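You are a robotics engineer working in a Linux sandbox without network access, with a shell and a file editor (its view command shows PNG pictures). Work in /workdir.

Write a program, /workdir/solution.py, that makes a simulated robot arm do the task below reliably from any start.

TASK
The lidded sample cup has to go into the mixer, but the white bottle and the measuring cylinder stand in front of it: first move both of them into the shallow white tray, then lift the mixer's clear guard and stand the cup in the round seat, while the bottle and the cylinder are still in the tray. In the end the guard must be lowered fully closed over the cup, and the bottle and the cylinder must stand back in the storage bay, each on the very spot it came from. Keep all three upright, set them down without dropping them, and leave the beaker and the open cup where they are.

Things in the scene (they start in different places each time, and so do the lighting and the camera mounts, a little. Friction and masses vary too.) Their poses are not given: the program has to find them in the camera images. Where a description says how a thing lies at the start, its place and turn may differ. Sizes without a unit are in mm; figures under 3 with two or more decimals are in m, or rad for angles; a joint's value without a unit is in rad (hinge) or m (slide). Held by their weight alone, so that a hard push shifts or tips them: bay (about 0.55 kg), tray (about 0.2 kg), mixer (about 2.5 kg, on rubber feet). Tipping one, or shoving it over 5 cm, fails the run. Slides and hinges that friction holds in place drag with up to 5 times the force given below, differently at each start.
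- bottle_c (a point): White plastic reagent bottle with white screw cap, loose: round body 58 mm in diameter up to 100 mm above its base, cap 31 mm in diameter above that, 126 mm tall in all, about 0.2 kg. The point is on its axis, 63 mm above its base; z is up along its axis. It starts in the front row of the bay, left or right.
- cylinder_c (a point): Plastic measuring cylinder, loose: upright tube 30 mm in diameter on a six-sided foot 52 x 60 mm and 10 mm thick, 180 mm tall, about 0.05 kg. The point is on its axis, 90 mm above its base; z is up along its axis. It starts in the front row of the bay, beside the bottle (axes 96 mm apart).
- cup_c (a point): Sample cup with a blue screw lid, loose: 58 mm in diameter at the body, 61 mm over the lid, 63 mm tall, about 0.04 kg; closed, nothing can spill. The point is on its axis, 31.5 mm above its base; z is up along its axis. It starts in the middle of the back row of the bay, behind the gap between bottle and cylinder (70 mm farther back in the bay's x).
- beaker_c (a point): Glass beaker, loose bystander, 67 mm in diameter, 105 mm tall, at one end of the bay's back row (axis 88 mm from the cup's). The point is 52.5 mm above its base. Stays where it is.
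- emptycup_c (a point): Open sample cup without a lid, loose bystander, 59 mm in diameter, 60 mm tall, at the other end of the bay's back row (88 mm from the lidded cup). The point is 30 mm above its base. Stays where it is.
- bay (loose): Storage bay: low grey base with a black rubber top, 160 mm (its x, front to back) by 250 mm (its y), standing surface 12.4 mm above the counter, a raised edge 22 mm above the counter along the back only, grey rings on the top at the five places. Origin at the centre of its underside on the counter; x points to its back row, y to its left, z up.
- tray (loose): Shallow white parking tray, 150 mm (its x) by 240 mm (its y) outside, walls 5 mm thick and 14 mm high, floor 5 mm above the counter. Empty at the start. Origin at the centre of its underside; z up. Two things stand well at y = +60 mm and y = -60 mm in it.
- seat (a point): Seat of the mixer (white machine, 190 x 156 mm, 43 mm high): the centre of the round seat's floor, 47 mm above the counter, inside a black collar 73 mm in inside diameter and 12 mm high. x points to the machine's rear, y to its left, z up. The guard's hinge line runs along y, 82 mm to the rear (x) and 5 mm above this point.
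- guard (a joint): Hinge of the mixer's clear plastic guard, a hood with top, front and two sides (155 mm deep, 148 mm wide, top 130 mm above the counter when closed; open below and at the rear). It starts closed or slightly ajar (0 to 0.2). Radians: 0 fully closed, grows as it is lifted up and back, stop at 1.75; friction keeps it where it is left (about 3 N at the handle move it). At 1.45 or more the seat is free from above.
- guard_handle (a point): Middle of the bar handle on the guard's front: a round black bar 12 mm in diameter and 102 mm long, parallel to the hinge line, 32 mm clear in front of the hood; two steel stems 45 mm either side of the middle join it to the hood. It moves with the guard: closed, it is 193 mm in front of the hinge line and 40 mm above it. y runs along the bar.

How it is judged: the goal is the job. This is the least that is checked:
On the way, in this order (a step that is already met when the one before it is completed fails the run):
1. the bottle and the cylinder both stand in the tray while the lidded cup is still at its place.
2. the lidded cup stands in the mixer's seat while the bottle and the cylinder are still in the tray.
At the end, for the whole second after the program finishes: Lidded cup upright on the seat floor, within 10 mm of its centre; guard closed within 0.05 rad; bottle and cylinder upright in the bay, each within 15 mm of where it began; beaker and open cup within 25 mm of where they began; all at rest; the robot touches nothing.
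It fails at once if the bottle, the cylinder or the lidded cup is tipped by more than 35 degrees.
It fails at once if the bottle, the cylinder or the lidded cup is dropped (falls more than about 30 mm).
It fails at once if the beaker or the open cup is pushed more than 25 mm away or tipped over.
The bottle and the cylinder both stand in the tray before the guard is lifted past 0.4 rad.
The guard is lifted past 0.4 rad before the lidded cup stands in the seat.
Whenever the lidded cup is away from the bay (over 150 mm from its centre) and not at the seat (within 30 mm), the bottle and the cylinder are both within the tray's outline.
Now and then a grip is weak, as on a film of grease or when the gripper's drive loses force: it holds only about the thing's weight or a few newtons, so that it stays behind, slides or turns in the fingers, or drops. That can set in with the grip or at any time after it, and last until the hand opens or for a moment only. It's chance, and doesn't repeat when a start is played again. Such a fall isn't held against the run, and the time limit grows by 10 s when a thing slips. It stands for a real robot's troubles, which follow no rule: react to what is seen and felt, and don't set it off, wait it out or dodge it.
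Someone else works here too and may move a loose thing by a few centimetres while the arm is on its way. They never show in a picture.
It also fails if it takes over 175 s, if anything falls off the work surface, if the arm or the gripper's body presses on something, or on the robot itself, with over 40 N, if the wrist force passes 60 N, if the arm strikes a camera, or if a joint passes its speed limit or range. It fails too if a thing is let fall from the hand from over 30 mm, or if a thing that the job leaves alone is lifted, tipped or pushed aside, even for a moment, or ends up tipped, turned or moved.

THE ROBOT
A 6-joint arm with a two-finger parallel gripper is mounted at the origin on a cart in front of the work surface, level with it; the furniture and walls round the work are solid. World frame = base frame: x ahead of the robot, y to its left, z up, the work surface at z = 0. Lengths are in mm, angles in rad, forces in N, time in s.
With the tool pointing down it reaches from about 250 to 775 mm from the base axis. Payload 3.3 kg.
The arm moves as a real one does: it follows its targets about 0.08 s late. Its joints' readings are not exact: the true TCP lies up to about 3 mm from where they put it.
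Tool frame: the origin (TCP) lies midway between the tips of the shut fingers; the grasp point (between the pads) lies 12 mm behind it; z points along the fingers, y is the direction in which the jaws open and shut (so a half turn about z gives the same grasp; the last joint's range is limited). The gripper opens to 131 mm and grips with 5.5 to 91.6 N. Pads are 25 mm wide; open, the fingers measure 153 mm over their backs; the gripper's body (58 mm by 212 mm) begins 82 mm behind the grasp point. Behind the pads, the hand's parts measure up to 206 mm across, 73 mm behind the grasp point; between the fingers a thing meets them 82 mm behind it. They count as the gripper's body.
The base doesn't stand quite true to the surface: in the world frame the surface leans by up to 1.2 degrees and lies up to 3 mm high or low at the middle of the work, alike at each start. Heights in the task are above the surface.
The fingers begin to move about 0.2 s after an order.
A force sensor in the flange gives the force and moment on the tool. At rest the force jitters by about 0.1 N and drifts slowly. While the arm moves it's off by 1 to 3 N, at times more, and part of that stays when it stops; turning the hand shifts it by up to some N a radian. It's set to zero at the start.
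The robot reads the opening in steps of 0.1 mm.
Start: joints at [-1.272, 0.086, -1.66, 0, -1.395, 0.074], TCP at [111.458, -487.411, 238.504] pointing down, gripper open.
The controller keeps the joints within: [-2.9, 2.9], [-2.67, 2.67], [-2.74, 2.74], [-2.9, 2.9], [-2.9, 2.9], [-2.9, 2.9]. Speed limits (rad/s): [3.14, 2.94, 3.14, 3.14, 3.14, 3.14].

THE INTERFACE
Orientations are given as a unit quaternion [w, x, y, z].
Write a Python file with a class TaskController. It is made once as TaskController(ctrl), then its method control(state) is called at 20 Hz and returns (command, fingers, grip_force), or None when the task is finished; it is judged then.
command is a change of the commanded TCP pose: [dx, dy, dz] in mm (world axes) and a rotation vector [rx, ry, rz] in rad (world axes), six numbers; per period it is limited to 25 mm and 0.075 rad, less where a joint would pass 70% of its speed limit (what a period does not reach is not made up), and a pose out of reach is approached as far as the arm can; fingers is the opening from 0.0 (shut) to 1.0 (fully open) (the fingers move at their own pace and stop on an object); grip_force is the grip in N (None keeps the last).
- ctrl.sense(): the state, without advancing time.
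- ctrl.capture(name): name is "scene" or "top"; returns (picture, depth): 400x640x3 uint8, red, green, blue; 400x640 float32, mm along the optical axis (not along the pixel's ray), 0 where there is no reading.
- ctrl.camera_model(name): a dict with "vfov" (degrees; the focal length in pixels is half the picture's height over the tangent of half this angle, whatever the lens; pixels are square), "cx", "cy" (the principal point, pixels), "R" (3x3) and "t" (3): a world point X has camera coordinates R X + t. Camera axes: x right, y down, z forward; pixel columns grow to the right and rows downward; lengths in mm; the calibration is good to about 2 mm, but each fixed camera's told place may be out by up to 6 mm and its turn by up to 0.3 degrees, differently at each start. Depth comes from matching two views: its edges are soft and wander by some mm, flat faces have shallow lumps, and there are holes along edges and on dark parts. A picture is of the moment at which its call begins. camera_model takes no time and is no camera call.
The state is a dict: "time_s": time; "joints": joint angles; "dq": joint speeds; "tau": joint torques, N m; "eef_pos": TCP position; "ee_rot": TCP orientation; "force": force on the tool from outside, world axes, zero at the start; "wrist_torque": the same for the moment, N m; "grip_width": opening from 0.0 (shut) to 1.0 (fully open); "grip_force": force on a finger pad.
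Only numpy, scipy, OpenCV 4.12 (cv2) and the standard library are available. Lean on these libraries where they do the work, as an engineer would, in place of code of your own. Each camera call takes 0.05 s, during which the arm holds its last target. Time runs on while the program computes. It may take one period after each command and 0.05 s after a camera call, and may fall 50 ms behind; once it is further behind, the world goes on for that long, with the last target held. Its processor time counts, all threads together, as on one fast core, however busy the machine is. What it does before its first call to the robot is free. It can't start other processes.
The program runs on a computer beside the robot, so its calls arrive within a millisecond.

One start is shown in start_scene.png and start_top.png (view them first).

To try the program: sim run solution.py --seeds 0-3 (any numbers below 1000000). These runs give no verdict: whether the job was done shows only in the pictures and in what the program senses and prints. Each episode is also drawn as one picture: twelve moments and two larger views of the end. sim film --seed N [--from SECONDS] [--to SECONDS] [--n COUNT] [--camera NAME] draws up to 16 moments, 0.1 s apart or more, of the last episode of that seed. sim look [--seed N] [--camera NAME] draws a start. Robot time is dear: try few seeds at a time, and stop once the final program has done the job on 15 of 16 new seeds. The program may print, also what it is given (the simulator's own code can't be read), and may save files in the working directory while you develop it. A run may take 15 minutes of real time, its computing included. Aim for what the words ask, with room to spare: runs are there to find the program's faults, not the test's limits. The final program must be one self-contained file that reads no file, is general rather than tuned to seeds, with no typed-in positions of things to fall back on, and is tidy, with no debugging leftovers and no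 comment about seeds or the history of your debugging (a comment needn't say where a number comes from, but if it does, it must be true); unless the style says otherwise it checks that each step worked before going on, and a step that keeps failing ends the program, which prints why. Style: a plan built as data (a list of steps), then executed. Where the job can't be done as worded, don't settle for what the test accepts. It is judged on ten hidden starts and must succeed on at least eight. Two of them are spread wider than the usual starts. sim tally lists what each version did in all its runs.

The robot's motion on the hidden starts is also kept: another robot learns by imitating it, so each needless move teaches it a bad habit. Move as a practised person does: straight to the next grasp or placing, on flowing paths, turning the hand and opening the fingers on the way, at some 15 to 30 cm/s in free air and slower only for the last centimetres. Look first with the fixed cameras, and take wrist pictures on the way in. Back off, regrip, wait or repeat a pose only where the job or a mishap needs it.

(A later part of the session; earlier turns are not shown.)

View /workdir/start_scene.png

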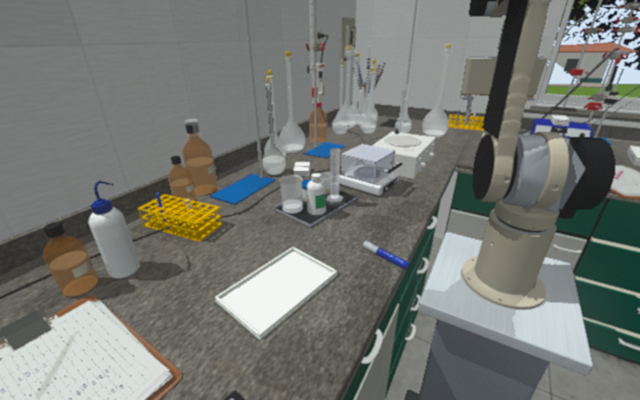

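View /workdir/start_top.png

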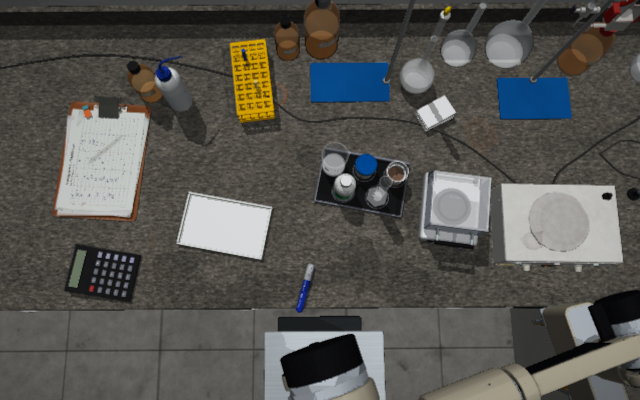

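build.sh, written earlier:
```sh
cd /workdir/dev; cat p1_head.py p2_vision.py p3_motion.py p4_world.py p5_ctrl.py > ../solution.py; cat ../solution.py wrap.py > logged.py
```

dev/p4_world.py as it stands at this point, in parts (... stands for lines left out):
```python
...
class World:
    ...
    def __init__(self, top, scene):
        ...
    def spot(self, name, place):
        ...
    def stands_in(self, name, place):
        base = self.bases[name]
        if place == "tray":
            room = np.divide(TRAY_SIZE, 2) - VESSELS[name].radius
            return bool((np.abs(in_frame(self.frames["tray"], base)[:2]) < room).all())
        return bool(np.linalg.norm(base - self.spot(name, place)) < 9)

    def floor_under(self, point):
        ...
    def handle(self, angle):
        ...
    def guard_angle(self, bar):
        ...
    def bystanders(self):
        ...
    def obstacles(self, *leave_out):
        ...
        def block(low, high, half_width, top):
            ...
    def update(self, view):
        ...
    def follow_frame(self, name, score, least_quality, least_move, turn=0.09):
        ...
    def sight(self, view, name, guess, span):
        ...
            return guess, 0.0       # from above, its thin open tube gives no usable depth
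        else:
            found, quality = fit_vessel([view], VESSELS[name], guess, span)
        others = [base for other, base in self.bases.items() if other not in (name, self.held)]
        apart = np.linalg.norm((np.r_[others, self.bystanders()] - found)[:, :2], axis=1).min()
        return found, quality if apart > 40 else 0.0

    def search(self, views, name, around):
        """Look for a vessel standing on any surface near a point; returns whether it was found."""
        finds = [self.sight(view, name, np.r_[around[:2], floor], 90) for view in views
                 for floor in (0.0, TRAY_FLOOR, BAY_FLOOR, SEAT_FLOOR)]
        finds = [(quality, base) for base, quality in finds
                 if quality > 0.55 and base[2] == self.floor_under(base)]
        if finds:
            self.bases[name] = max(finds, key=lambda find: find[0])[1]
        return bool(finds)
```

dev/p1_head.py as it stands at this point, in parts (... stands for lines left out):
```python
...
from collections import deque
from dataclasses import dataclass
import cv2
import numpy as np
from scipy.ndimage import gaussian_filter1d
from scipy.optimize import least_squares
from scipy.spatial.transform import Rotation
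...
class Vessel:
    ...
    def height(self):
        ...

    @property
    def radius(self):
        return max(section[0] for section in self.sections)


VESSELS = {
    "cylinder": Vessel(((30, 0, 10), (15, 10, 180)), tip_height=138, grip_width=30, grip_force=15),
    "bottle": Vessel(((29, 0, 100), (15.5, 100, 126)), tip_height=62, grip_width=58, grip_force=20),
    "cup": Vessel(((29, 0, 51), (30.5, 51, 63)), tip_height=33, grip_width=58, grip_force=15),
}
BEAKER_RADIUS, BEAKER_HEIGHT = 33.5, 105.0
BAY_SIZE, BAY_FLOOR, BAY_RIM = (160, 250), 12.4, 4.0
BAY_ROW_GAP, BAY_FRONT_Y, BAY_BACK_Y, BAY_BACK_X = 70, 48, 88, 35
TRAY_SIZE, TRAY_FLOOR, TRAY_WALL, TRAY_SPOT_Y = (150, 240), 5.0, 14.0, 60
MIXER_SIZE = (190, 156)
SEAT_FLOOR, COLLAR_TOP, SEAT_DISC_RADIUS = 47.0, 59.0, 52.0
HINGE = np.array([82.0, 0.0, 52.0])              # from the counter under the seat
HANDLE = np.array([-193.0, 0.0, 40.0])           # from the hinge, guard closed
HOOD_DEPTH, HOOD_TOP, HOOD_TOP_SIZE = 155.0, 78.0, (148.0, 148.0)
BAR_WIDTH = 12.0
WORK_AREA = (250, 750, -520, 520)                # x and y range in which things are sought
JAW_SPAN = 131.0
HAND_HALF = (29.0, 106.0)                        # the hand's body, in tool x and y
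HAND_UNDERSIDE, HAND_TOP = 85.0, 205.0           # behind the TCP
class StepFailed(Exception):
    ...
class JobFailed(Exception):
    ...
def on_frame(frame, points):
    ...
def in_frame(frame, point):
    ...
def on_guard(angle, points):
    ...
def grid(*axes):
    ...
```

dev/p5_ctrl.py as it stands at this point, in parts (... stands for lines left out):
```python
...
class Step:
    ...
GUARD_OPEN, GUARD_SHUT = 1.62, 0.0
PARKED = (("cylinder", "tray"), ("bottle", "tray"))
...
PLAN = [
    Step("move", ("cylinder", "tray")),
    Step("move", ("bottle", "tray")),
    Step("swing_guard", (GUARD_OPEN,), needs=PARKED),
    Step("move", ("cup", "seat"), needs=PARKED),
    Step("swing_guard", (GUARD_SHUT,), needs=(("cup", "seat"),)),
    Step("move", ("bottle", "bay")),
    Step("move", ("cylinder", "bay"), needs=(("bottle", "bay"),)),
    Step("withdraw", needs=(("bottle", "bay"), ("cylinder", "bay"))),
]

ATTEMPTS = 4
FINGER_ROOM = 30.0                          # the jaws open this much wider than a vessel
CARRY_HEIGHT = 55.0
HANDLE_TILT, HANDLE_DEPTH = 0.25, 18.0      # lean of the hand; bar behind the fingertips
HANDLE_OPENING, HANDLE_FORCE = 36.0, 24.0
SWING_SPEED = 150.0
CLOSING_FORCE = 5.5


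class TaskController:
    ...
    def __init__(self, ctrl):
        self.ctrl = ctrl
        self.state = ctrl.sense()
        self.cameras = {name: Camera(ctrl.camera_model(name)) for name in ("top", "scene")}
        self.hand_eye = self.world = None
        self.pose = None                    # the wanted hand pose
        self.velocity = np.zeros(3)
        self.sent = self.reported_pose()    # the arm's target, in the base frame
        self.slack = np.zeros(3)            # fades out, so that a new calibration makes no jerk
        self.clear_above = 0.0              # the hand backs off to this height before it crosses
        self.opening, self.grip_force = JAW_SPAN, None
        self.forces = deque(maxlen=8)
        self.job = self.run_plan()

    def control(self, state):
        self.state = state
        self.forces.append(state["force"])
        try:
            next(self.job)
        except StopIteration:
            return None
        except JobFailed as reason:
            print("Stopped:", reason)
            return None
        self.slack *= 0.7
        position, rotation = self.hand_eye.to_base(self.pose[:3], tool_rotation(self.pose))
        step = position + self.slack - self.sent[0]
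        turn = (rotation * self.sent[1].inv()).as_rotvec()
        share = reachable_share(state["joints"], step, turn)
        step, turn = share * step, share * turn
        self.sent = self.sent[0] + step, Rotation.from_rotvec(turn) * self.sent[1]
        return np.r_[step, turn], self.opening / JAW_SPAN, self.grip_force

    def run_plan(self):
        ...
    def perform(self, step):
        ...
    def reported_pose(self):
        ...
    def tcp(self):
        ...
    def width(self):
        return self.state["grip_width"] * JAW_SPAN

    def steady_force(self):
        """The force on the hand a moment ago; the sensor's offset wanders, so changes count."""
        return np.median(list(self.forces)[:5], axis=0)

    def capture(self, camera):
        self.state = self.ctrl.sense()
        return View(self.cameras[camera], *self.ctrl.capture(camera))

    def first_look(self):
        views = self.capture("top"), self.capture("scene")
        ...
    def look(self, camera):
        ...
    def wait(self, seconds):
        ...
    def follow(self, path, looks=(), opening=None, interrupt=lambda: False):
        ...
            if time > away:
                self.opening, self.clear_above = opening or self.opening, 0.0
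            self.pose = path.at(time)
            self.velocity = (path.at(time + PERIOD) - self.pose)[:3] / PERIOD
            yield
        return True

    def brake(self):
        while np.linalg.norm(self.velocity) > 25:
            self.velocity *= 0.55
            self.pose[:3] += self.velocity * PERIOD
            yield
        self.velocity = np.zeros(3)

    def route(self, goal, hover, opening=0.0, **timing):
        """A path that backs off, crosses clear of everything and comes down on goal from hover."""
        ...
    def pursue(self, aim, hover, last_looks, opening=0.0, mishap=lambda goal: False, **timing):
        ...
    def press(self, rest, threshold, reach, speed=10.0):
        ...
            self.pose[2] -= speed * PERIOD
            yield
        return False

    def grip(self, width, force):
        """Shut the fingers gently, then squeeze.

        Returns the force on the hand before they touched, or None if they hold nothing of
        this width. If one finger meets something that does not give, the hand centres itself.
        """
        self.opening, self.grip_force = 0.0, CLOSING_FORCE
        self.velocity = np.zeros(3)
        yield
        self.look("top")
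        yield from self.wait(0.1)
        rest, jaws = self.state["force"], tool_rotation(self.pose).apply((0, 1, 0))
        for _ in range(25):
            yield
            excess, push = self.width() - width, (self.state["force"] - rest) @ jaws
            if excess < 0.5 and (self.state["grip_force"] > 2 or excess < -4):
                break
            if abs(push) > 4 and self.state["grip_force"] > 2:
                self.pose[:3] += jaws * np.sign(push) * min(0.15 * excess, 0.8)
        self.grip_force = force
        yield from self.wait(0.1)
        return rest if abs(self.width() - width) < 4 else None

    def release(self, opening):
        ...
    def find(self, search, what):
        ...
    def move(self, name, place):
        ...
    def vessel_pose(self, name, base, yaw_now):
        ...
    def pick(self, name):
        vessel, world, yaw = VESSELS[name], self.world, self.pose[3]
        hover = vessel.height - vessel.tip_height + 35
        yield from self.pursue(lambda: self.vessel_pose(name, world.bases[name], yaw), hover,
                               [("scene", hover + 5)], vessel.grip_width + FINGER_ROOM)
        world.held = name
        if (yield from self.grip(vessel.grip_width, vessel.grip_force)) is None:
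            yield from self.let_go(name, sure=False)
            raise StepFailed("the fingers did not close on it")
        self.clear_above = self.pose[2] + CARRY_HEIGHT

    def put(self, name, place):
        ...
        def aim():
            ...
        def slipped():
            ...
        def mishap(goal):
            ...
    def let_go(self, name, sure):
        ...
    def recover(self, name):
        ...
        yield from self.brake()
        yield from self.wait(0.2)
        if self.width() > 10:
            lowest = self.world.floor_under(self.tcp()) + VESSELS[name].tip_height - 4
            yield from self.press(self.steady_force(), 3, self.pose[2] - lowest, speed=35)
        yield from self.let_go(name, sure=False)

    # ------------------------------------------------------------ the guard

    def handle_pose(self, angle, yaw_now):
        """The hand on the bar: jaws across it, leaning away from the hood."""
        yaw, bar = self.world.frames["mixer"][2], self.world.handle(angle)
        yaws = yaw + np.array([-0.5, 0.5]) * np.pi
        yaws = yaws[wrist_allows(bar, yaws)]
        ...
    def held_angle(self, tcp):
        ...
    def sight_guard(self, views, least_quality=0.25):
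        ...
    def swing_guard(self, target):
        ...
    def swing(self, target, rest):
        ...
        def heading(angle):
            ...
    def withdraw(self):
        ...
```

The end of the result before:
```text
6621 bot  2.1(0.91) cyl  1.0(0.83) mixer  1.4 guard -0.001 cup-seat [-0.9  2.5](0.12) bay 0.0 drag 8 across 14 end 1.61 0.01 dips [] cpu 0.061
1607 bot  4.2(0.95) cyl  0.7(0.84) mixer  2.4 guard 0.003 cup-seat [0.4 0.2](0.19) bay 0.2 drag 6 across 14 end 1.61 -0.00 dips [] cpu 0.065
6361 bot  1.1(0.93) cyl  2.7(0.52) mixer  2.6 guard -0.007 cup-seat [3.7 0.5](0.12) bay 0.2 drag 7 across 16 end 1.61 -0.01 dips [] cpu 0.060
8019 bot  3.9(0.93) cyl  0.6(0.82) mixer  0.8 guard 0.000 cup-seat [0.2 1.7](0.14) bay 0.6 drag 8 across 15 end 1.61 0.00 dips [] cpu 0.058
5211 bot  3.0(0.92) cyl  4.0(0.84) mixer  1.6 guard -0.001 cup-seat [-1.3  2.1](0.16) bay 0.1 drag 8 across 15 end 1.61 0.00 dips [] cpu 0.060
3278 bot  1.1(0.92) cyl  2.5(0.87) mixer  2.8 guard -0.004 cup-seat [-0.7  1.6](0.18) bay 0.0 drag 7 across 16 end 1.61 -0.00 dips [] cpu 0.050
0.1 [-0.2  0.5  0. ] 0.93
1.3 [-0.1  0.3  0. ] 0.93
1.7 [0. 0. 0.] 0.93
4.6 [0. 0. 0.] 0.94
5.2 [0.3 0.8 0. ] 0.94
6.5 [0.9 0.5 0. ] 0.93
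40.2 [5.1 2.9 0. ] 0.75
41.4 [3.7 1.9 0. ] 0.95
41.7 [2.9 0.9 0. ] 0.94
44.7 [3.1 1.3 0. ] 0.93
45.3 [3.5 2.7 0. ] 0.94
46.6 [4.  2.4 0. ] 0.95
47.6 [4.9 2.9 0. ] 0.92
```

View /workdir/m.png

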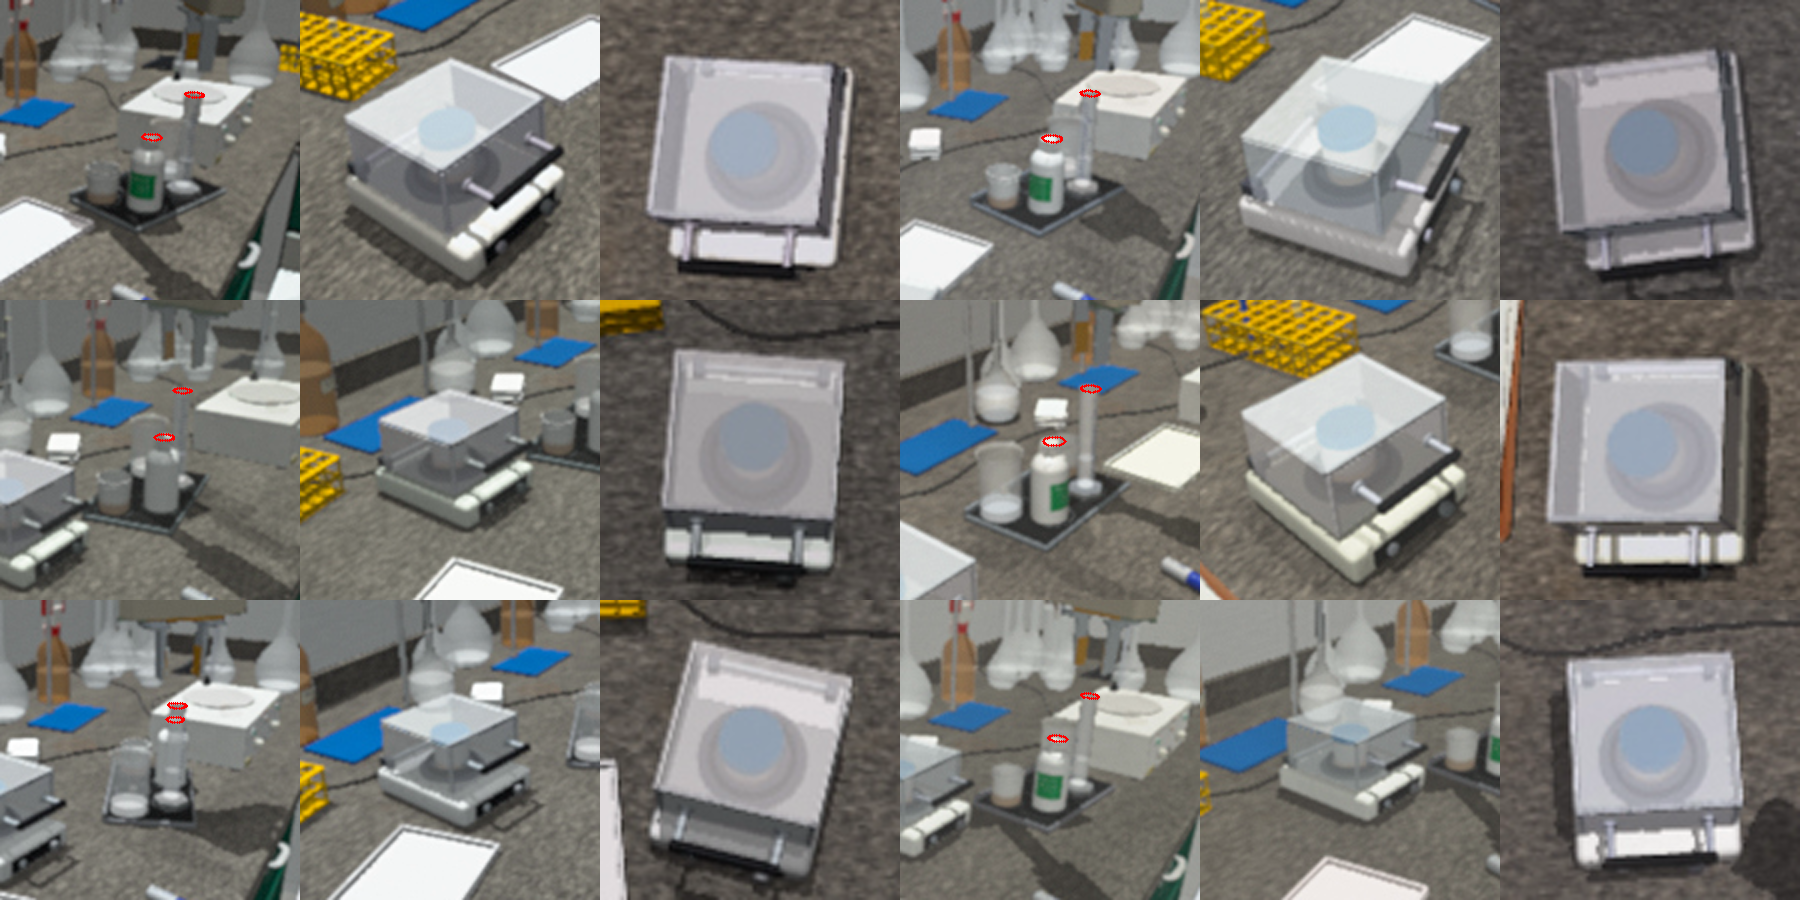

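```bash
cd /workdir/dev; sed -i 's/self.spot(name, place)) < 9)/self.spot(name, place)) < 10)/' p4_world.py; sh build.sh
cat > inj.py <<'E'

_Logged = TaskController
class TaskController(_Logged):
    """Loosens the fingers: FAULTS[n] = (delay, duration, extra mm) for the n-th grip."""
    n=0; t0=0; w0=0
    def grip(s,w,f):
        r=yield from super().grip(w,f)
        s.n+=1; s.t0=s.state['time_s']; s.w0=s.width(); return r
    def control(s,st):
        c=super().control(st)
        if c is not None and s.n in FAULTS and s.opening==0:
            a,b,x=FAULTS[s.n]; t=st['time_s']-s.t0
            if a<=t<a+b:
                if t<a+.05: print('   FAULT',s.n,round(st['time_s'],1),s.world.held,s.tcp().round())
                return c[0],(s.w0+x)/131,c[2]
        return c
E
mk(){ (cat logged.py; echo "FAULTS=$2"; cat inj.py) > $1; }
mk fa.py "{1:(0,.7,1.5),3:(0,.6,1.5),5:(0,.6,1.5),7:(0,.55,1.5)}"
mk fb.py "{1:(1.2,.4,2),3:(1.3,.4,2),6:(1.2,.4,2),8:(1.4,.7,3)}"
cd ..; sim run dev/fa.py --seeds 11; sim run dev/fb.py --seeds 13
```

```text
seed 11: ran (9.66 s, 0.16 s of it while the program computed)
  peaks (forces smoothed over 0.04 s; joint_speed as a share of its limit): {'wrist_N': 3.49, 'joint_speed': 0.24}
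  printed:
       FAULT 1 3.9 cylinder [530. -44. 151.]
       FAULT 1 3.9 cylinder [530. -44. 151.]
    Stopped: cannot find the cylinder standing upright
       log 8255 handeye [ 0.1 -0.5  1.2  0.2  0.1 -0. ]
seed 11 drawn, picture: /workdir/pics/film_45_11.png
1 run
seed 13: ran (9.5 s, 0.15 s of it while the program computed)
  peaks (forces smoothed over 0.04 s; joint_speed as a share of its limit): {'wrist_N': 5.33, 'joint_speed': 0.26}
  printed:
       FAULT 1 4.3 cylinder [352. -42. 205.]
    Stopped: cannot find the cylinder standing upright
       log 1143 handeye [ 0.7 -3.2 -2.6 -0.1  0.  -0.3]
seed 13 drawn, picture: /workdir/pics/film_46_13.png
1 run
```

```bash
cd /workdir; python3 dev/lg.py 8255 3.8 5.6; echo; python3 dev/lg.py 1143 4.3 5.6; sim film --seed 11 --from 4.1 --to 5.6 --n 16; sim film --seed 13 --from 4.4 --to 5.9 --n 16
```

```text
3.80 [529.9 -43.7 150.4] [530.1 -44.1 151.1] w30.1 g14.9 [ 0.3 -0.1 -0.3] 
3.85 [529.9 -43.7 151.5] [530.1 -44.1 151.1] w30.1 g14.9 [0.7 0.  0.1] 
3.90 [529.9 -43.7 152.9] [530.1 -44.1 151.1] w30.1 g14.9 [ 0.4  0.1 -0.2] 
3.95 [529.9 -43.7 155. ] [530.1 -44.1 151.1] w30.1 g14.9 [0.3 0.2 0. ] 
4.00 [529.9 -43.7 158.2] [530.1 -44.1 151.1] w30.1 g14.9 [ 0.6 -0.2  0.1] 
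4.05 [529.8 -43.8 162.9] [529.3 -44.  151.2] w30.1 g14.9 [ 0.4  0.2 -0.6] 
4.10 [529.7 -43.9 169.4] [527.8 -44.  152.4] w31.1 g0.0 [-0.1 -0.8 -1.6] 
4.15 [529.4 -44.3 177.6] [527.2 -43.9 155.9] w31.3 g0.0 [-0.8 -0.8 -2.3] 
4.20 [528.5 -45.6 187. ] [527.4 -43.8 162.1] w31.5 g0.0 [-0.9  0.1 -3. ] 
4.25 [526.5 -48.2 194.7] [527.8 -43.7 170.6] w31.6 g0.0 [-0.2  1.  -2.1] 
4.30 [523.4 -52.4 199.8] [528.  -43.6 180.4] w31.6 g0.0 [ 0.1  1.1 -2.4] 
4.35 [518.9 -58.7 202.9] [527.6 -44.7 189.8] w31.6 g0.0 [2.2 0.5 0.8] 
4.40 [513.3 -67.  204.2] [526.  -47.8 197.3] w31.6 g0.0 [1.6 2.  1.8] 
4.45 [507.1 -77.1 204.4] [523.3 -53.4 202.9] w31.6 g0.0 [0.6 2.2 2.1] 
4.50 [501.  -87.9 204.2] [519.4 -61.3 206.4] w31.6 g0.0 [0.7 0.4 1.7] 
4.55 [495.4 -99.1 203.8] [513.5 -71.  207.6] w31.6 g0.0 [-0.4  1.1  0.7] 
4.60 [ 490.3 -110.4  203.5] [506.5 -81.7 207.4] w31.6 g0.0 [-1.1  1.4  0.6] 
4.65 [ 485.7 -121.9  203.1] [499.5 -92.9 206.8] w31.6 g0.0 [-0.6  0.1 -0.3] 
4.70 [ 481.5 -133.6  202.7] [ 493.2 -104.2  206.2] w31.6 g0.0 [-1.   0.2 -0.8] 
4.75 [ 476.  -151.4  202.1] [ 487.8 -115.7  205.7] w31.6 g0.0 [-0.1  1.5 -1. ] 
4.80 [ 471.4 -169.5  201.6] [ 483.  -127.6  205.5] w31.6 g0.0 [0.  2.7 0.5] 
4.90 [ 469.9 -176.2  201.3] [ 475.6 -150.7  205. ] w17.1 g0.0 [ 0.1  2.3 -0.1] 
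4.95 [ 469.1 -179.8  201.2] [ 472.4 -161.   205. ] w7.0 g0.0 [ 1.4 -1.4 -0.2] 
5.00 [ 468.7 -181.9  201.2] [ 469.1 -170.7  204.5] w2.4 g0.0 [-0.7 -4.4  0. ] 
5.05 [ 468.4 -183.   201.1] [ 467.2 -176.8  203.8] w0.9 g0.0 [-1.2 -2.5  0.1] 
5.10 [ 468.4 -183.   201.1] [ 466.9 -180.1  203.3] w0.5 g0.0 [-1.2 -1.2  0.4] 
5.15 [ 468.4 -183.   201.1] [ 467.1 -181.6  202.9] w0.5 g0.0 [-0.3 -0.3  0.4] 
5.20 [ 468.4 -183.   201.1] [ 467.5 -182.   202.5] w0.5 g0.0 [0.3 0.2 0.2] 
5.25 [ 468.4 -183.   201.1] [ 467.8 -182.   202.3] w0.5 g0.0 [ 0.2 -0.1  0. ] 
5.30 [ 468.4 -183.   201.1] [ 468.  -182.1  202.1] w0.5 g0.0 [-0.   0.1  0.1] 
5.35 [ 468.4 -183.   201.1] [ 468.1 -182.2  202.1] w0.5 g0.0 [-0.2  0.1  0.1] 
5.45 [ 468.4 -183.   201.1] [ 468.3 -182.3  201.9] w0.5 g0.0 [ 0.  -0.1  0.4] 
5.50 [ 468.4 -183.   201.1] [ 468.4 -182.5  201.8] w0.5 g0.0 [-0.1 -0.   0.1] 
5.55 [ 468.4 -183.   201.1] [ 468.4 -182.6  201.7] w5.5 g0.0 [-0.2  0.1  0.1] 
5.60 [ 468.4 -183.   201.1] [ 468.4 -182.7  201.7] w15.0 g0.0 [-0.3 -0.2  0.2] 

4.34 [350.    0.1 202.3] [351.8 -29.9 204.8] w29.9 g15.0 [ 0.1  0.3 -1.1] 
4.39 [350.4  12.3 202.1] [351.9 -17.6 204.6] w29.9 g15.0 [ 0.4 -0.6  0.6] 
4.44 [350.9  24.6 201.9] [352.1  -5.3 204.4] w29.9 g15.0 [ 0.3 -2.1  0.6] 
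4.49 [351.5  36.8 201.7] [352.2   7.  204.3] w29.9 g15.0 [ 1.  -0.9 -0.5] 
4.54 [352.3  49.  201.5] [351.9  19.2 204.1] w31.2 g0.0 [-0.3 -0.5  1. ] 
4.59 [353.1  61.2 201.3] [351.2  31.3 203.6] w31.7 g0.0 [-0.  -1.2  1.1] 
4.64 [354.   73.5 201.1] [350.6  43.2 203. ] w31.8 g0.0 [ 0.2  0.3 -0.7] 
4.69 [355.   85.7 200.9] [350.4  55.2 202.7] w32.0 g0.0 [-0.6 -0.8  0.3] 
4.74 [356.1  98.  200.7] [351.   67.4 202.5] w32.0 g0.0 [-0.9 -0.4 -1.1] 
4.79 [357.3 110.2 200.5] [352.2  79.6 202.4] w32.0 g0.0 [-0.7 -0.3  0.5] 
4.84 [358.6 122.5 200.3] [353.3  91.9 202.3] w32.0 g0.0 [-1.   0.1 -0.5] 
4.89 [359.9 134.8 200.1] [354.5 104.1 202.1] w26.9 g0.0 [ 0.5 -0.3 -0.5] 
4.94 [360.7 141.6 200. ] [355.7 116.4 201.9] w17.5 g0.0 [-0.5 -0.6 -0.4] 
4.99 [361.1 145.3 199.9] [357.  128.3 201.7] w7.3 g0.0 [-0.7  1.2  0.1] 
5.04 [361.3 147.3 199.9] [358.2 137.7 201.4] w2.5 g0.0 [-0.5  2.   0.1] 
5.09 [361.5 148.4 199.9] [359.  143.5 201.1] w0.9 g0.0 [0.9 0.5 0.1] 
5.14 [361.5 148.4 199.9] [359.5 146.5 200.8] w0.5 g0.0 [0.9 1.  0. ] 
5.19 [361.5 148.4 199.9] [359.8 147.8 200.5] w0.5 g0.0 [0.6 0.8 0.3] 
5.24 [361.5 148.4 199.9] [360.1 148.  200.5] w0.5 g0.0 [ 0.3 -0.1 -0.1] 
5.29 [361.5 148.4 199.9] [360.2 148.1 200.5] w0.5 g0.0 [-0.   0.2  0. ] 
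5.34 [361.5 148.4 199.9] [360.3 148.2 200.5] w0.5 g0.0 [ 0.  -0.1  0.3] 
5.39 [361.5 148.4 199.9] [360.4 148.3 200.9] w0.5 g0.0 [-0.1 -0.3  0. ] 
5.49 [361.5 148.4 199.9] [360.8 148.5 201. ] w0.5 g0.0 [-0.1  0.1  0.2] 
5.54 [361.5 148.4 199.9] [360.9 148.5 200.9] w0.5 g0.0 [0.1 0.3 0.3] 
5.59 [361.5 148.4 199.9] [361.  148.6 200.7] w5.5 g0.0 [0.1 0.2 0.2] 
picture: /workdir/pics/part_1_11.png
picture: /workdir/pics/part_2_13.png
```

View /workdir/pics/part_1_11.png

View /workdir/pics/part_2_13.png

View /workdir/pics/film_46_13.png

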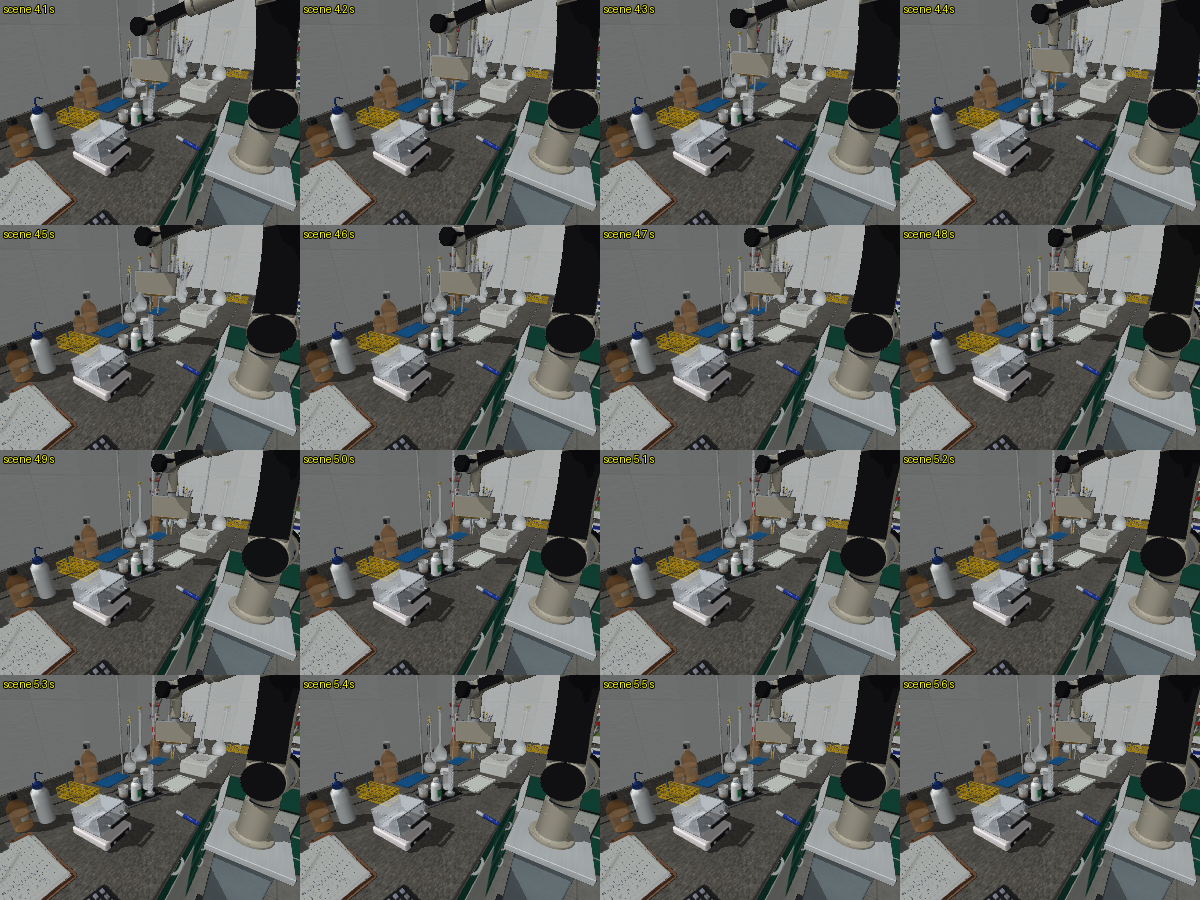

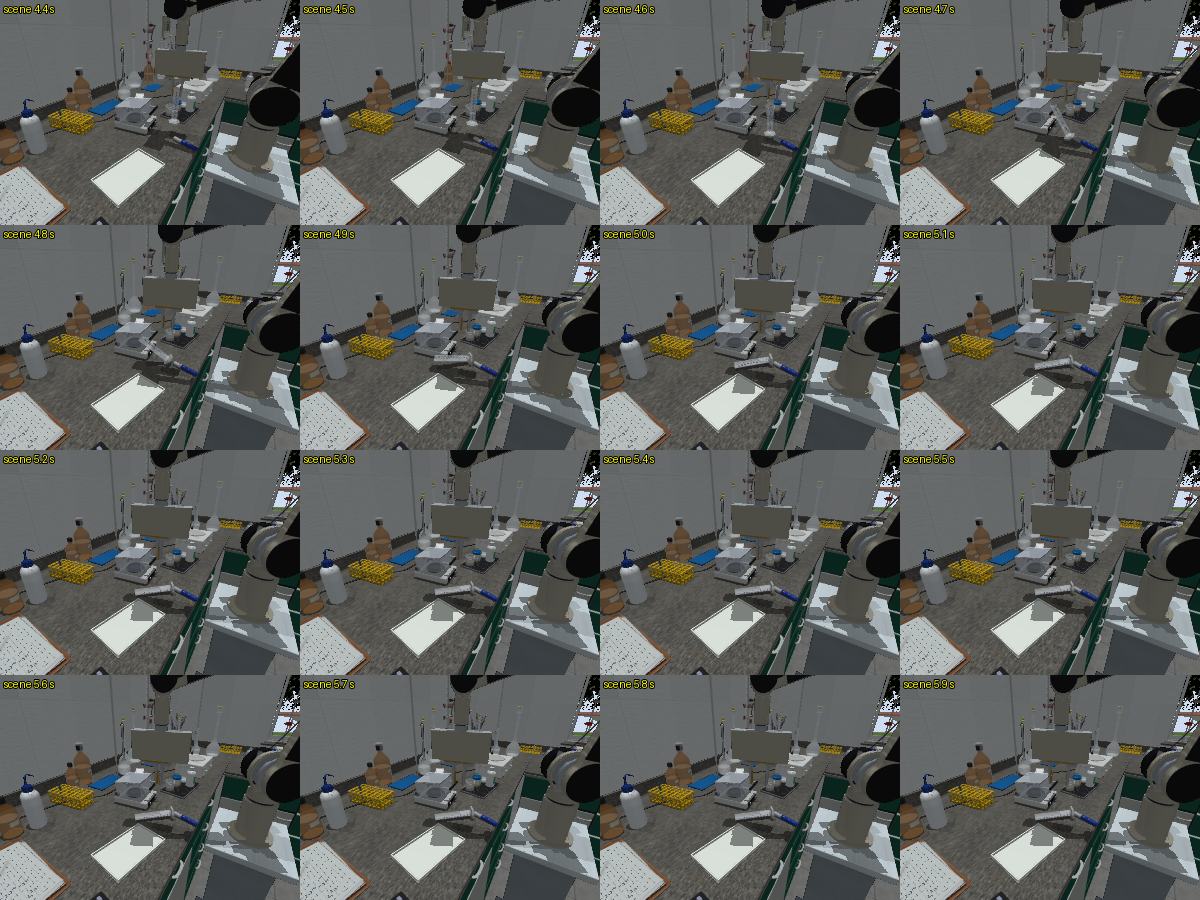

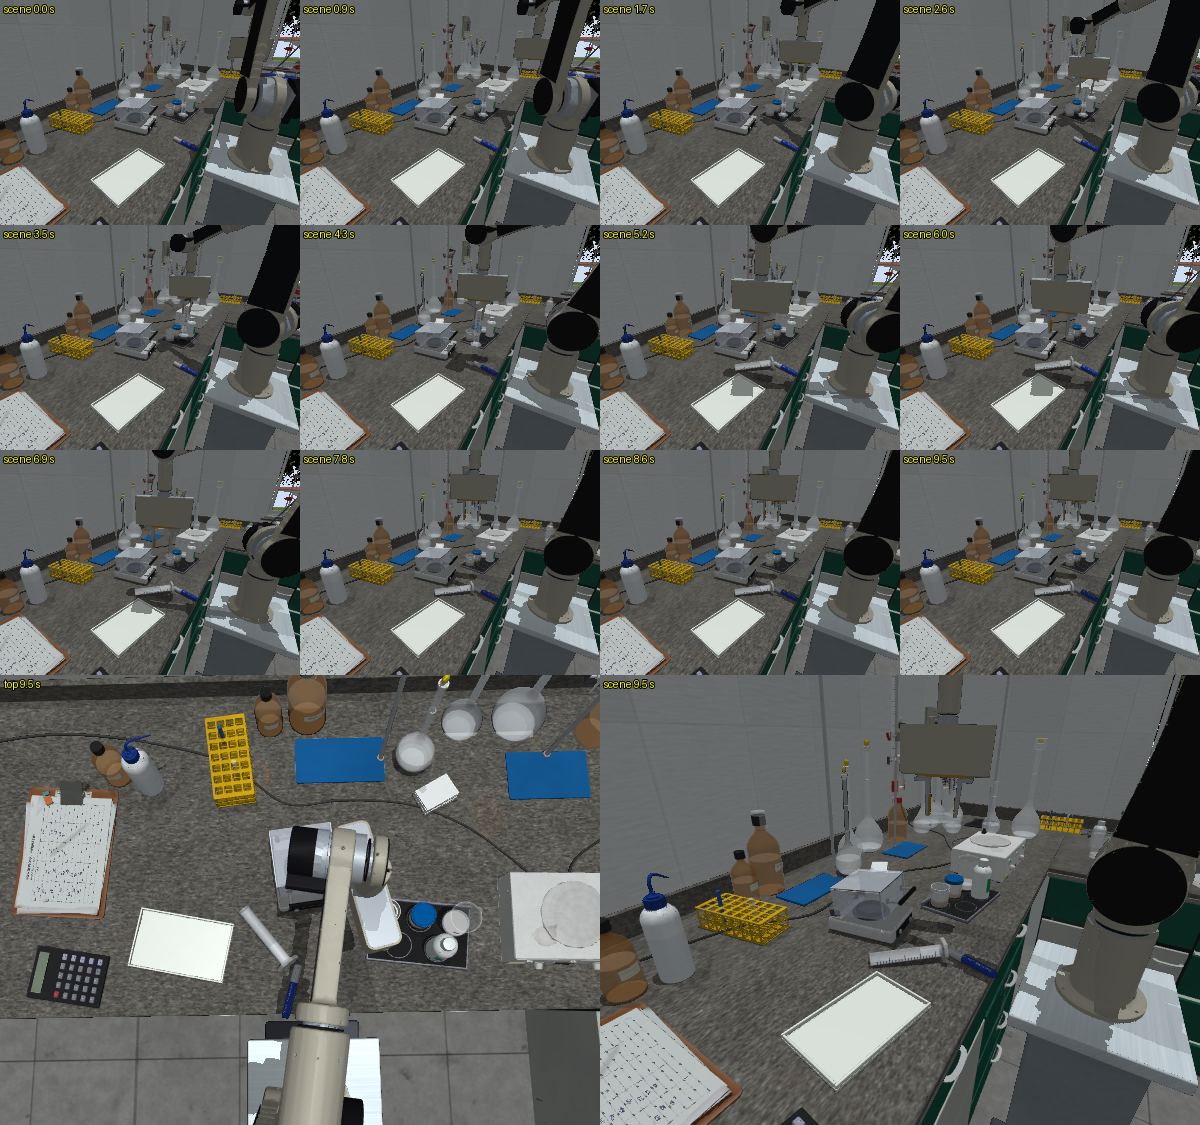

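```bash
cd /workdir/dev; python3 - <<'E'
t=open('p1_head.py').read().replace("tip_height=62","tip_height=68"); open('p1_head.py','w').write(t)
t=open('p4_world.py').read()
t=t.replace('''    def search(self, views, name, around):
        """Look for a vessel standing on any surface near a point; returns whether it was found."""
        finds = [self.sight(view, name, np.r_[around[:2], floor], 90) for view in views
                 for floor''','''    def search(self, views, name, places):
        """Look for a vessel standing on any surface near some points; returns whether it does."""
        finds = [self.sight(view, name, np.r_[place[:2], floor], 90)
                 for view in views for place in places
                 for floor''')
open('p4_world.py','w').write(t)
t=open('p5_ctrl.py').read()
t=t.replace('''        self.forces = deque(maxlen=8)
''','''        self.forces, self.pad_forces = deque(maxlen=8), deque(maxlen=2)
''').replace('''        self.forces.append(state["force"])
''','''        self.forces.append(state["force"])
        self.pad_forces.append(state["grip_force"])
''')
t=t.replace('''    def capture(self''','''    def grip_is_weak(self, force):
        return max(self.pad_forces) < 0.4 * force

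    def capture(self''')
t=t.replace("self.velocity *= 0.55","self.velocity *= 0.4")
t=t.replace('''        self.grip_force = force
        yield from self.wait(0.1)
        return rest if abs(self.width() - width) < 4 else None
''','''        self.grip_force = force
        yield from self.wait(0.1)
        return rest if abs(self.width() - width) < 4 and not self.grip_is_weak(force) else None
''').replace('''or None if they hold nothing of
        this width. If one finger meets something that does not give, the hand centres itself.''','''or None if they have no firm hold on
        a thing of this width. If one finger meets what does not give, the hand centres itself.''')
t=t.replace("the fingers did not close on it","the fingers have no firm hold on it")
a=t.index('    def put('); b=t.index('    # ------------------------------------------------------------ the guard')
t=t[:a]+'''    def carry(self, name, place):
        """Carry the held vessel low, round what is in the way, until it is just above its spot."""
        vessel, world, yaw = VESSELS[name], self.world, self.pose[3]

        def aim():
            return self.vessel_pose(name, world.spot(name, place) + (0, 0, 3), yaw)

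        def slipped():
            return abs(self.width() - vessel.grip_width) > 5

        def newly_weak():
            return self.grip_force == vessel.grip_force and self.grip_is_weak(vessel.grip_force)

        def mishap(goal):
            landing = self.velocity[2] < 0 and np.linalg.norm((self.pose - goal)[:2]) < 12
            landed = landing and (self.state["force"] - self.steady_force())[2] > 6
            return landed or slipped() or newly_weak()

        last_looks = [("top", 50), ("scene", 25)] if place != "seat" else []
        while True:
            yield from self.pursue(aim, CARRY_HEIGHT - 5, last_looks, mishap=mishap,
                                   top_speed=CARRY_SPEED, landing=(11, 4))
            if not (slipped() or newly_weak()):
                return
            # Stop and squeeze harder. If the vessel is still held, go on, unless the grip
            # stays weak and the spot it came from is still at hand.
            self.grip_force = 2 * vessel.grip_force
            yield from self.brake()
            yield from self.wait(0.2)
            near_start = np.linalg.norm((self.tcp() - world.bases[name])[:2]) < 60
            if slipped() or (near_start and self.grip_is_weak(vessel.grip_force)):
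                yield from self.recover(name, near_start)
                raise StepFailed("it slipped in the fingers")

    def put(self, name, place):
        """Carry the held vessel to its spot, set it down by touch and let go."""
        vessel, world = VESSELS[name], self.world
        for _ in range(ATTEMPTS):
            yield from self.carry(name, place)
            spot = world.spot(name, place)
            nominal = spot[2] + vessel.tip_height
            touched = yield from self.press(self.steady_force(), 2.5, self.pose[2] - nominal + 9)
            as_expected = touched and abs(self.tcp()[2] - nominal) < 6
            if as_expected:
                break
            # Either it has slid down in the fingers, or its place has been moved from under it.
            self.look("top")
            self.look("scene")
            if np.linalg.norm(world.spot(name, place) - spot) < 5:
                break
            self.clear_above = self.pose[2] + 30
        world.bases[name] = np.r_[self.tcp()[:2], spot[2]]
        yield from self.let_go(name, sure=as_expected)

    def let_go(self, name, sure):
        """Release a vessel; unless sure of where it stands, back off and look for it."""
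        vessel, world = VESSELS[name], self.world
        places = [self.tcp()]
        if np.linalg.norm((places[0] - world.bases[name])[:2]) > 30:
            places.append(world.bases[name])
        yield from self.release(vessel.grip_width + FINGER_ROOM)
        self.clear_above = world.floor_under(places[0]) + vessel.height + 30
        if not sure:
            yield from self.find(lambda views: world.search(views, name, places),
                                 f"the {name} standing upright")

    def recover(self, name, near_start):
        """After a slip: set down whatever still hangs in the fingers, and find the vessel."""
        if self.width() > 10:
            if near_start:
                back = np.r_[self.world.bases[name][:2], self.pose[2:]]
                yield from self.follow(Path([self.pose, back]))
            lowest = self.world.floor_under(self.pose[:3]) + VESSELS[name].tip_height - 4
            yield from self.press(self.steady_force(), 3, self.pose[2] - lowest, speed=35)
        yield from self.let_go(name, sure=False)

'''+t[b:]
t=t.replace("CARRY_HEIGHT = 55.0","CARRY_HEIGHT, CARRY_SPEED = 55.0, 230.0")
open('p5_ctrl.py','w').write(t)
t=open('inj.py').read()
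t=t.replace("        c=super().control(st)\n","""        if s.n in FAULTS and s.opening==0 and FAULTS[s.n][3] and st['time_s']-s.t0>0: st=dict(st,grip_force=s.grip_force)
        c=super().control(st)
""").replace("a,b,x=","a,b,x,_=").replace("t<a+.05","t<a+.049")
open('inj.py','w').write(t)
E
sh build.sh; mk(){ (cat logged.py; echo "FAULTS=$2"; cat inj.py) > $1; }
mk fa.py "{1:(0,.35,1.5,1),3:(0,.3,1.5,1),5:(0,.5,1.5,1),7:(0,.3,1.5,1),9:(1.6,.9,3,1),11:(0,.4,1,0)}"
mk fb.py "{1:(1.75,.25,2,0),3:(0.9,.25,2,1),6:(0.8,.25,2,1),9:(1.4,.05,.3,1),10:(1.4,.05,.3,1)}"
cd ..; sim run dev/fa.py --seeds 11; sim run dev/fb.py --seeds 13
```

```text
seed 11: stopped at 55.06 s: the force at the wrist passed 60 N (55.06 s, 0.27 s of it while the program computed)
  peaks (forces smoothed over 0.04 s; joint_speed as a share of its limit): {'wrist_N': 65.22, 'joint_speed': 0.51}
  printed:
       FAULT 1 3.9 cylinder [530. -44. 151.]
    move cylinder tray: it slipped in the fingers
       FAULT 3 14.4 bottle [563.  43.  81.]
       [16.7] scene saw bottle moved [ 0. 12.  0.]
       [17.4] scene saw bottle moved [ -0.66 -10.93   0.  ]
    move bottle tray: it slipped in the fingers
       [20.9] scene saw cylinder moved [-2.46 -4.37  0.  ]
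       FAULT 5 26.3 None [428. 333.  93.]
       [28.8] top saw mixer moved [ 4.   -1.35  0.  ]
       FAULT 7 38.7 None [668. 330. 227.]
       FAULT 9 54.6 cylinder [ 485. -118.  204.]
seed 11 drawn, picture: /workdir/pics/film_47_11.png
1 run
seed 13: ran (9.76 s, 0.31 s of it while the program computed)
  peaks (forces smoothed over 0.04 s; joint_speed as a share of its limit): {'wrist_N': 5.42, 'joint_speed': 0.26}; upsets: ['tray was moved 32 mm at 5.2 s']
  printed:
       FAULT 1 4.8 cylinder [350.  59. 203.]
       [5.9] scene saw tray moved [-16.39 -30.01   0.  ]
    Stopped: cannot find the cylinder standing upright
       log 2739 handeye [ 0.8 -3.4 -2.4 -0.4 -0.  -0.2]
seed 13 drawn, picture: /workdir/pics/film_48_13.png
1 run
```

```bash
cd /workdir; python3 dev/lg.py 2739 4.9 5.8; sim film --seed 11 --from 54.3 --to 55.1 --n 8; sim film --seed 13 --from 4.9 --to 5.7 --n 8
```

View /workdir/pics/film_47_11.png

View /workdir/pics/part_4_13.png

```text
4.91 [357.2 109.7 200.5] [352.4  81.4 202.4] w29.9 g15.0 [ 0.7 -0.3 -1.2] 
4.96 [358.4 121.  200.3] [353.4  92.7 202.2] w29.9 g15.0 [-0.6  0.2 -0.4] 
5.01 [359.6 132.3 200.1] [354.5 104.  202. ] w29.9 g15.0 [-0.5 -0.8 -0.4] 
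5.06 [360.9 143.6 200. ] [355.6 115.2 201.9] w31.2 g0.0 [ 0.1 -0.7 -0.3] 
5.11 [361.4 148.2 199.9] [356.8 126.5 201.7] w31.7 g0.0 [-0.2 -0.6 -0.3] 
5.16 [361.7 150.  199.9] [358.1 137.5 201.6] w31.8 g0.0 [1.8 2.7 0.8] 
5.21 [361.7 150.7 199.8] [359.2 145.3 201.3] w32.0 g0.0 [0.7 3.2 0.3] 
5.26 [361.7 150.7 199.8] [359.9 149.2 200.9] w32.0 g0.0 [0.2 2.  0.3] 
5.31 [361.7 150.7 199.8] [360.2 150.4 200.6] w26.9 g0.0 [0.7 1.1 0.2] 
5.36 [361.7 150.7 199.8] [360.3 150.5 200.5] w17.5 g0.0 [ 0.1 -0.1  0.8] 
5.41 [361.7 150.7 199.8] [360.4 150.6 200.5] w7.3 g0.0 [ 0.1 -0.1  0.1] 
5.46 [361.7 150.7 199.8] [360.6 150.7 200.5] w2.5 g0.0 [0.  0.  0.4] 
5.51 [361.7 150.7 199.8] [360.7 150.8 201.1] w0.9 g0.0 [0.2 0.  0.2] 
5.61 [361.7 150.7 199.8] [360.8 150.9 201.1] w0.5 g0.0 [ 0.1 -0.   0.2] 
5.66 [361.7 150.7 199.8] [360.9 151.  201.1] w0.5 g0.0 [0.1 0.1 0.2] 
5.71 [361.7 150.7 199.8] [361.  151.  200.8] w5.5 g0.0 [ 0.4 -0.   0.1] 
5.76 [361.7 150.7 199.8] [361.1 151.  200.6] w14.8 g0.0 [ 0.6  0.  -0. ] 
picture: /workdir/pics/part_3_11.png
picture: /workdir/pics/part_4_13.png
```

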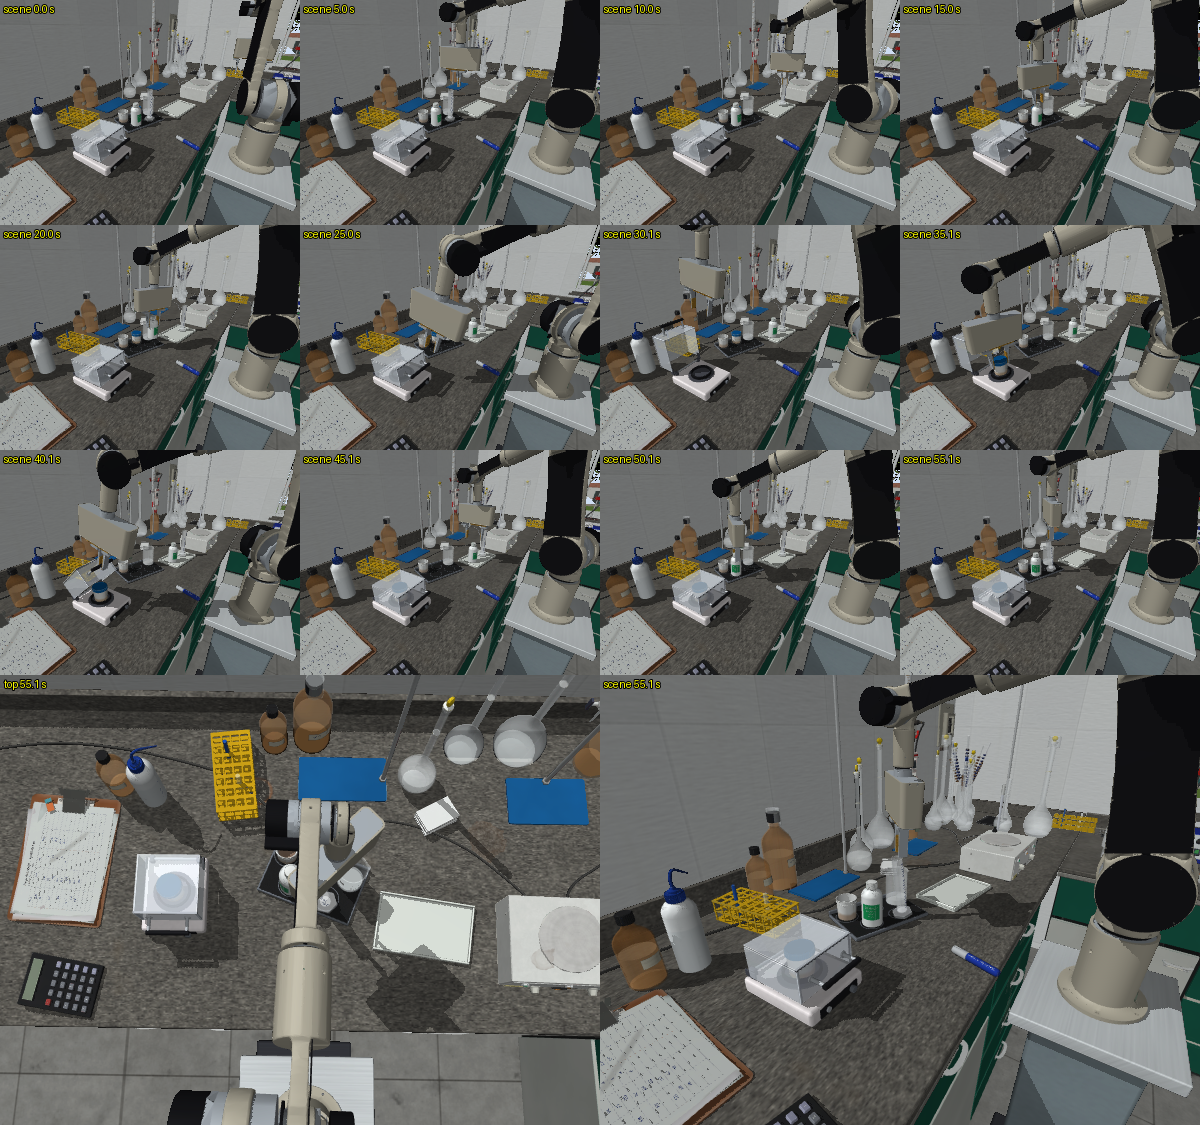

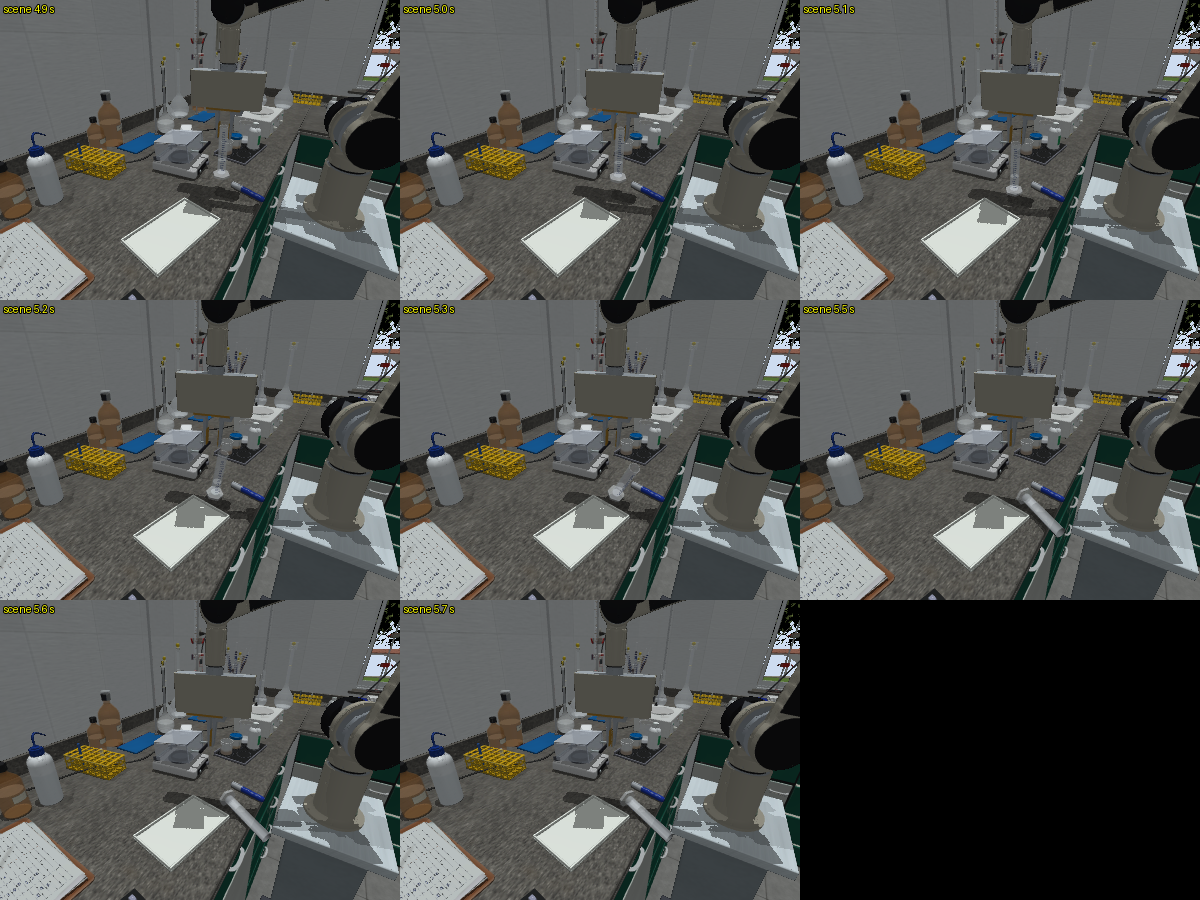

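```bash
cd /workdir/dev; python3 - <<'E'
t=open('p1_head.py').read().replace("grip_force=15","grip_force=12").replace("grip_force=20","grip_force=14"); open('p1_head.py','w').write(t)
t=open('p5_ctrl.py').read()
t=t.replace('''    def brake(self):
''','''    def brake(self):
        """Come to rest quickly, and go no lower than the hand is now."""
        self.pose[2], self.velocity[2] = max(self.pose[2], self.tcp()[2]), 0.0
''')
t=t.replace("self.grip_force = 2 * vessel.grip_force","self.grip_force, landing = 1.5 * vessel.grip_force, (11, 1)")
t=t.replace("landing=(11, 4))","landing=landing)").replace('''if place != "seat" else []
''','''if place != "seat" else []
        landing = (11, 4)
''')
t=t.replace('''            landing = self.velocity[2] < 0 and np.linalg.norm((self.pose - goal)[:2]) < 12
            landed = landing and''','''            sinking = self.velocity[2] < 0 and np.linalg.norm((self.pose - goal)[:2]) < 20
            landed = sinking and''')
t=t.replace("If the vessel is still held, go on, unless the grip\n            # stays weak and the spot it came from is still at hand.","If the vessel is still held, go on and land it with care,\n            # unless the grip stays weak and the spot it came from is still at hand.")
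open('p5_ctrl.py','w').write(t)
t=open('inj.py').read()
t=t.replace("        c=super().control(st)\n","""        if s.n in FAULTS and s.opening==0 and st['grip_width']*131>s.w0: st=dict(st,grip_width=s.w0/131)
        c=super().control(st)
""")
open('inj.py','w').write(t)
E
sh build.sh; mk(){ (cat logged.py; echo "FAULTS=$2"; cat inj.py) > $1; }
mk fb.py "{1:(1.5,.05,.4,1),2:(1.4,.05,.4,1),3:(0,.9,16,1),5:(0.9,.25,2,1),7:(1.7,.8,20,1),9:(1.2,.25,2,1),11:(1.4,.05,.4,0)}"
cd ..; sim run dev/fb.py --seeds 13
```

```text
seed 13: ran (27.07 s, 0.67 s of it while the program computed)
  peaks (forces smoothed over 0.04 s; joint_speed as a share of its limit): {'wrist_N': 11.21, 'joint_speed': 0.47}; upsets: ['tray was moved 32 mm at 5.2 s']
  printed:
       FAULT 1 4.5 cylinder [352.   4. 204.]
       [5.7] scene saw tray moved [-1.801e+01 -3.018e+01 -1.000e-02]
    move bottle tray: the fingers have no firm hold on it
    move bottle tray: the fingers have no firm hold on it
    move bottle tray: the fingers have no firm hold on it
    Stopped: cannot find the bottle standing upright
       log 0355 handeye [ 1.  -3.  -2.6 -0.   0.3 -1.1]
seed 13 drawn, picture: /workdir/pics/film_49_13.png
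1 run
```

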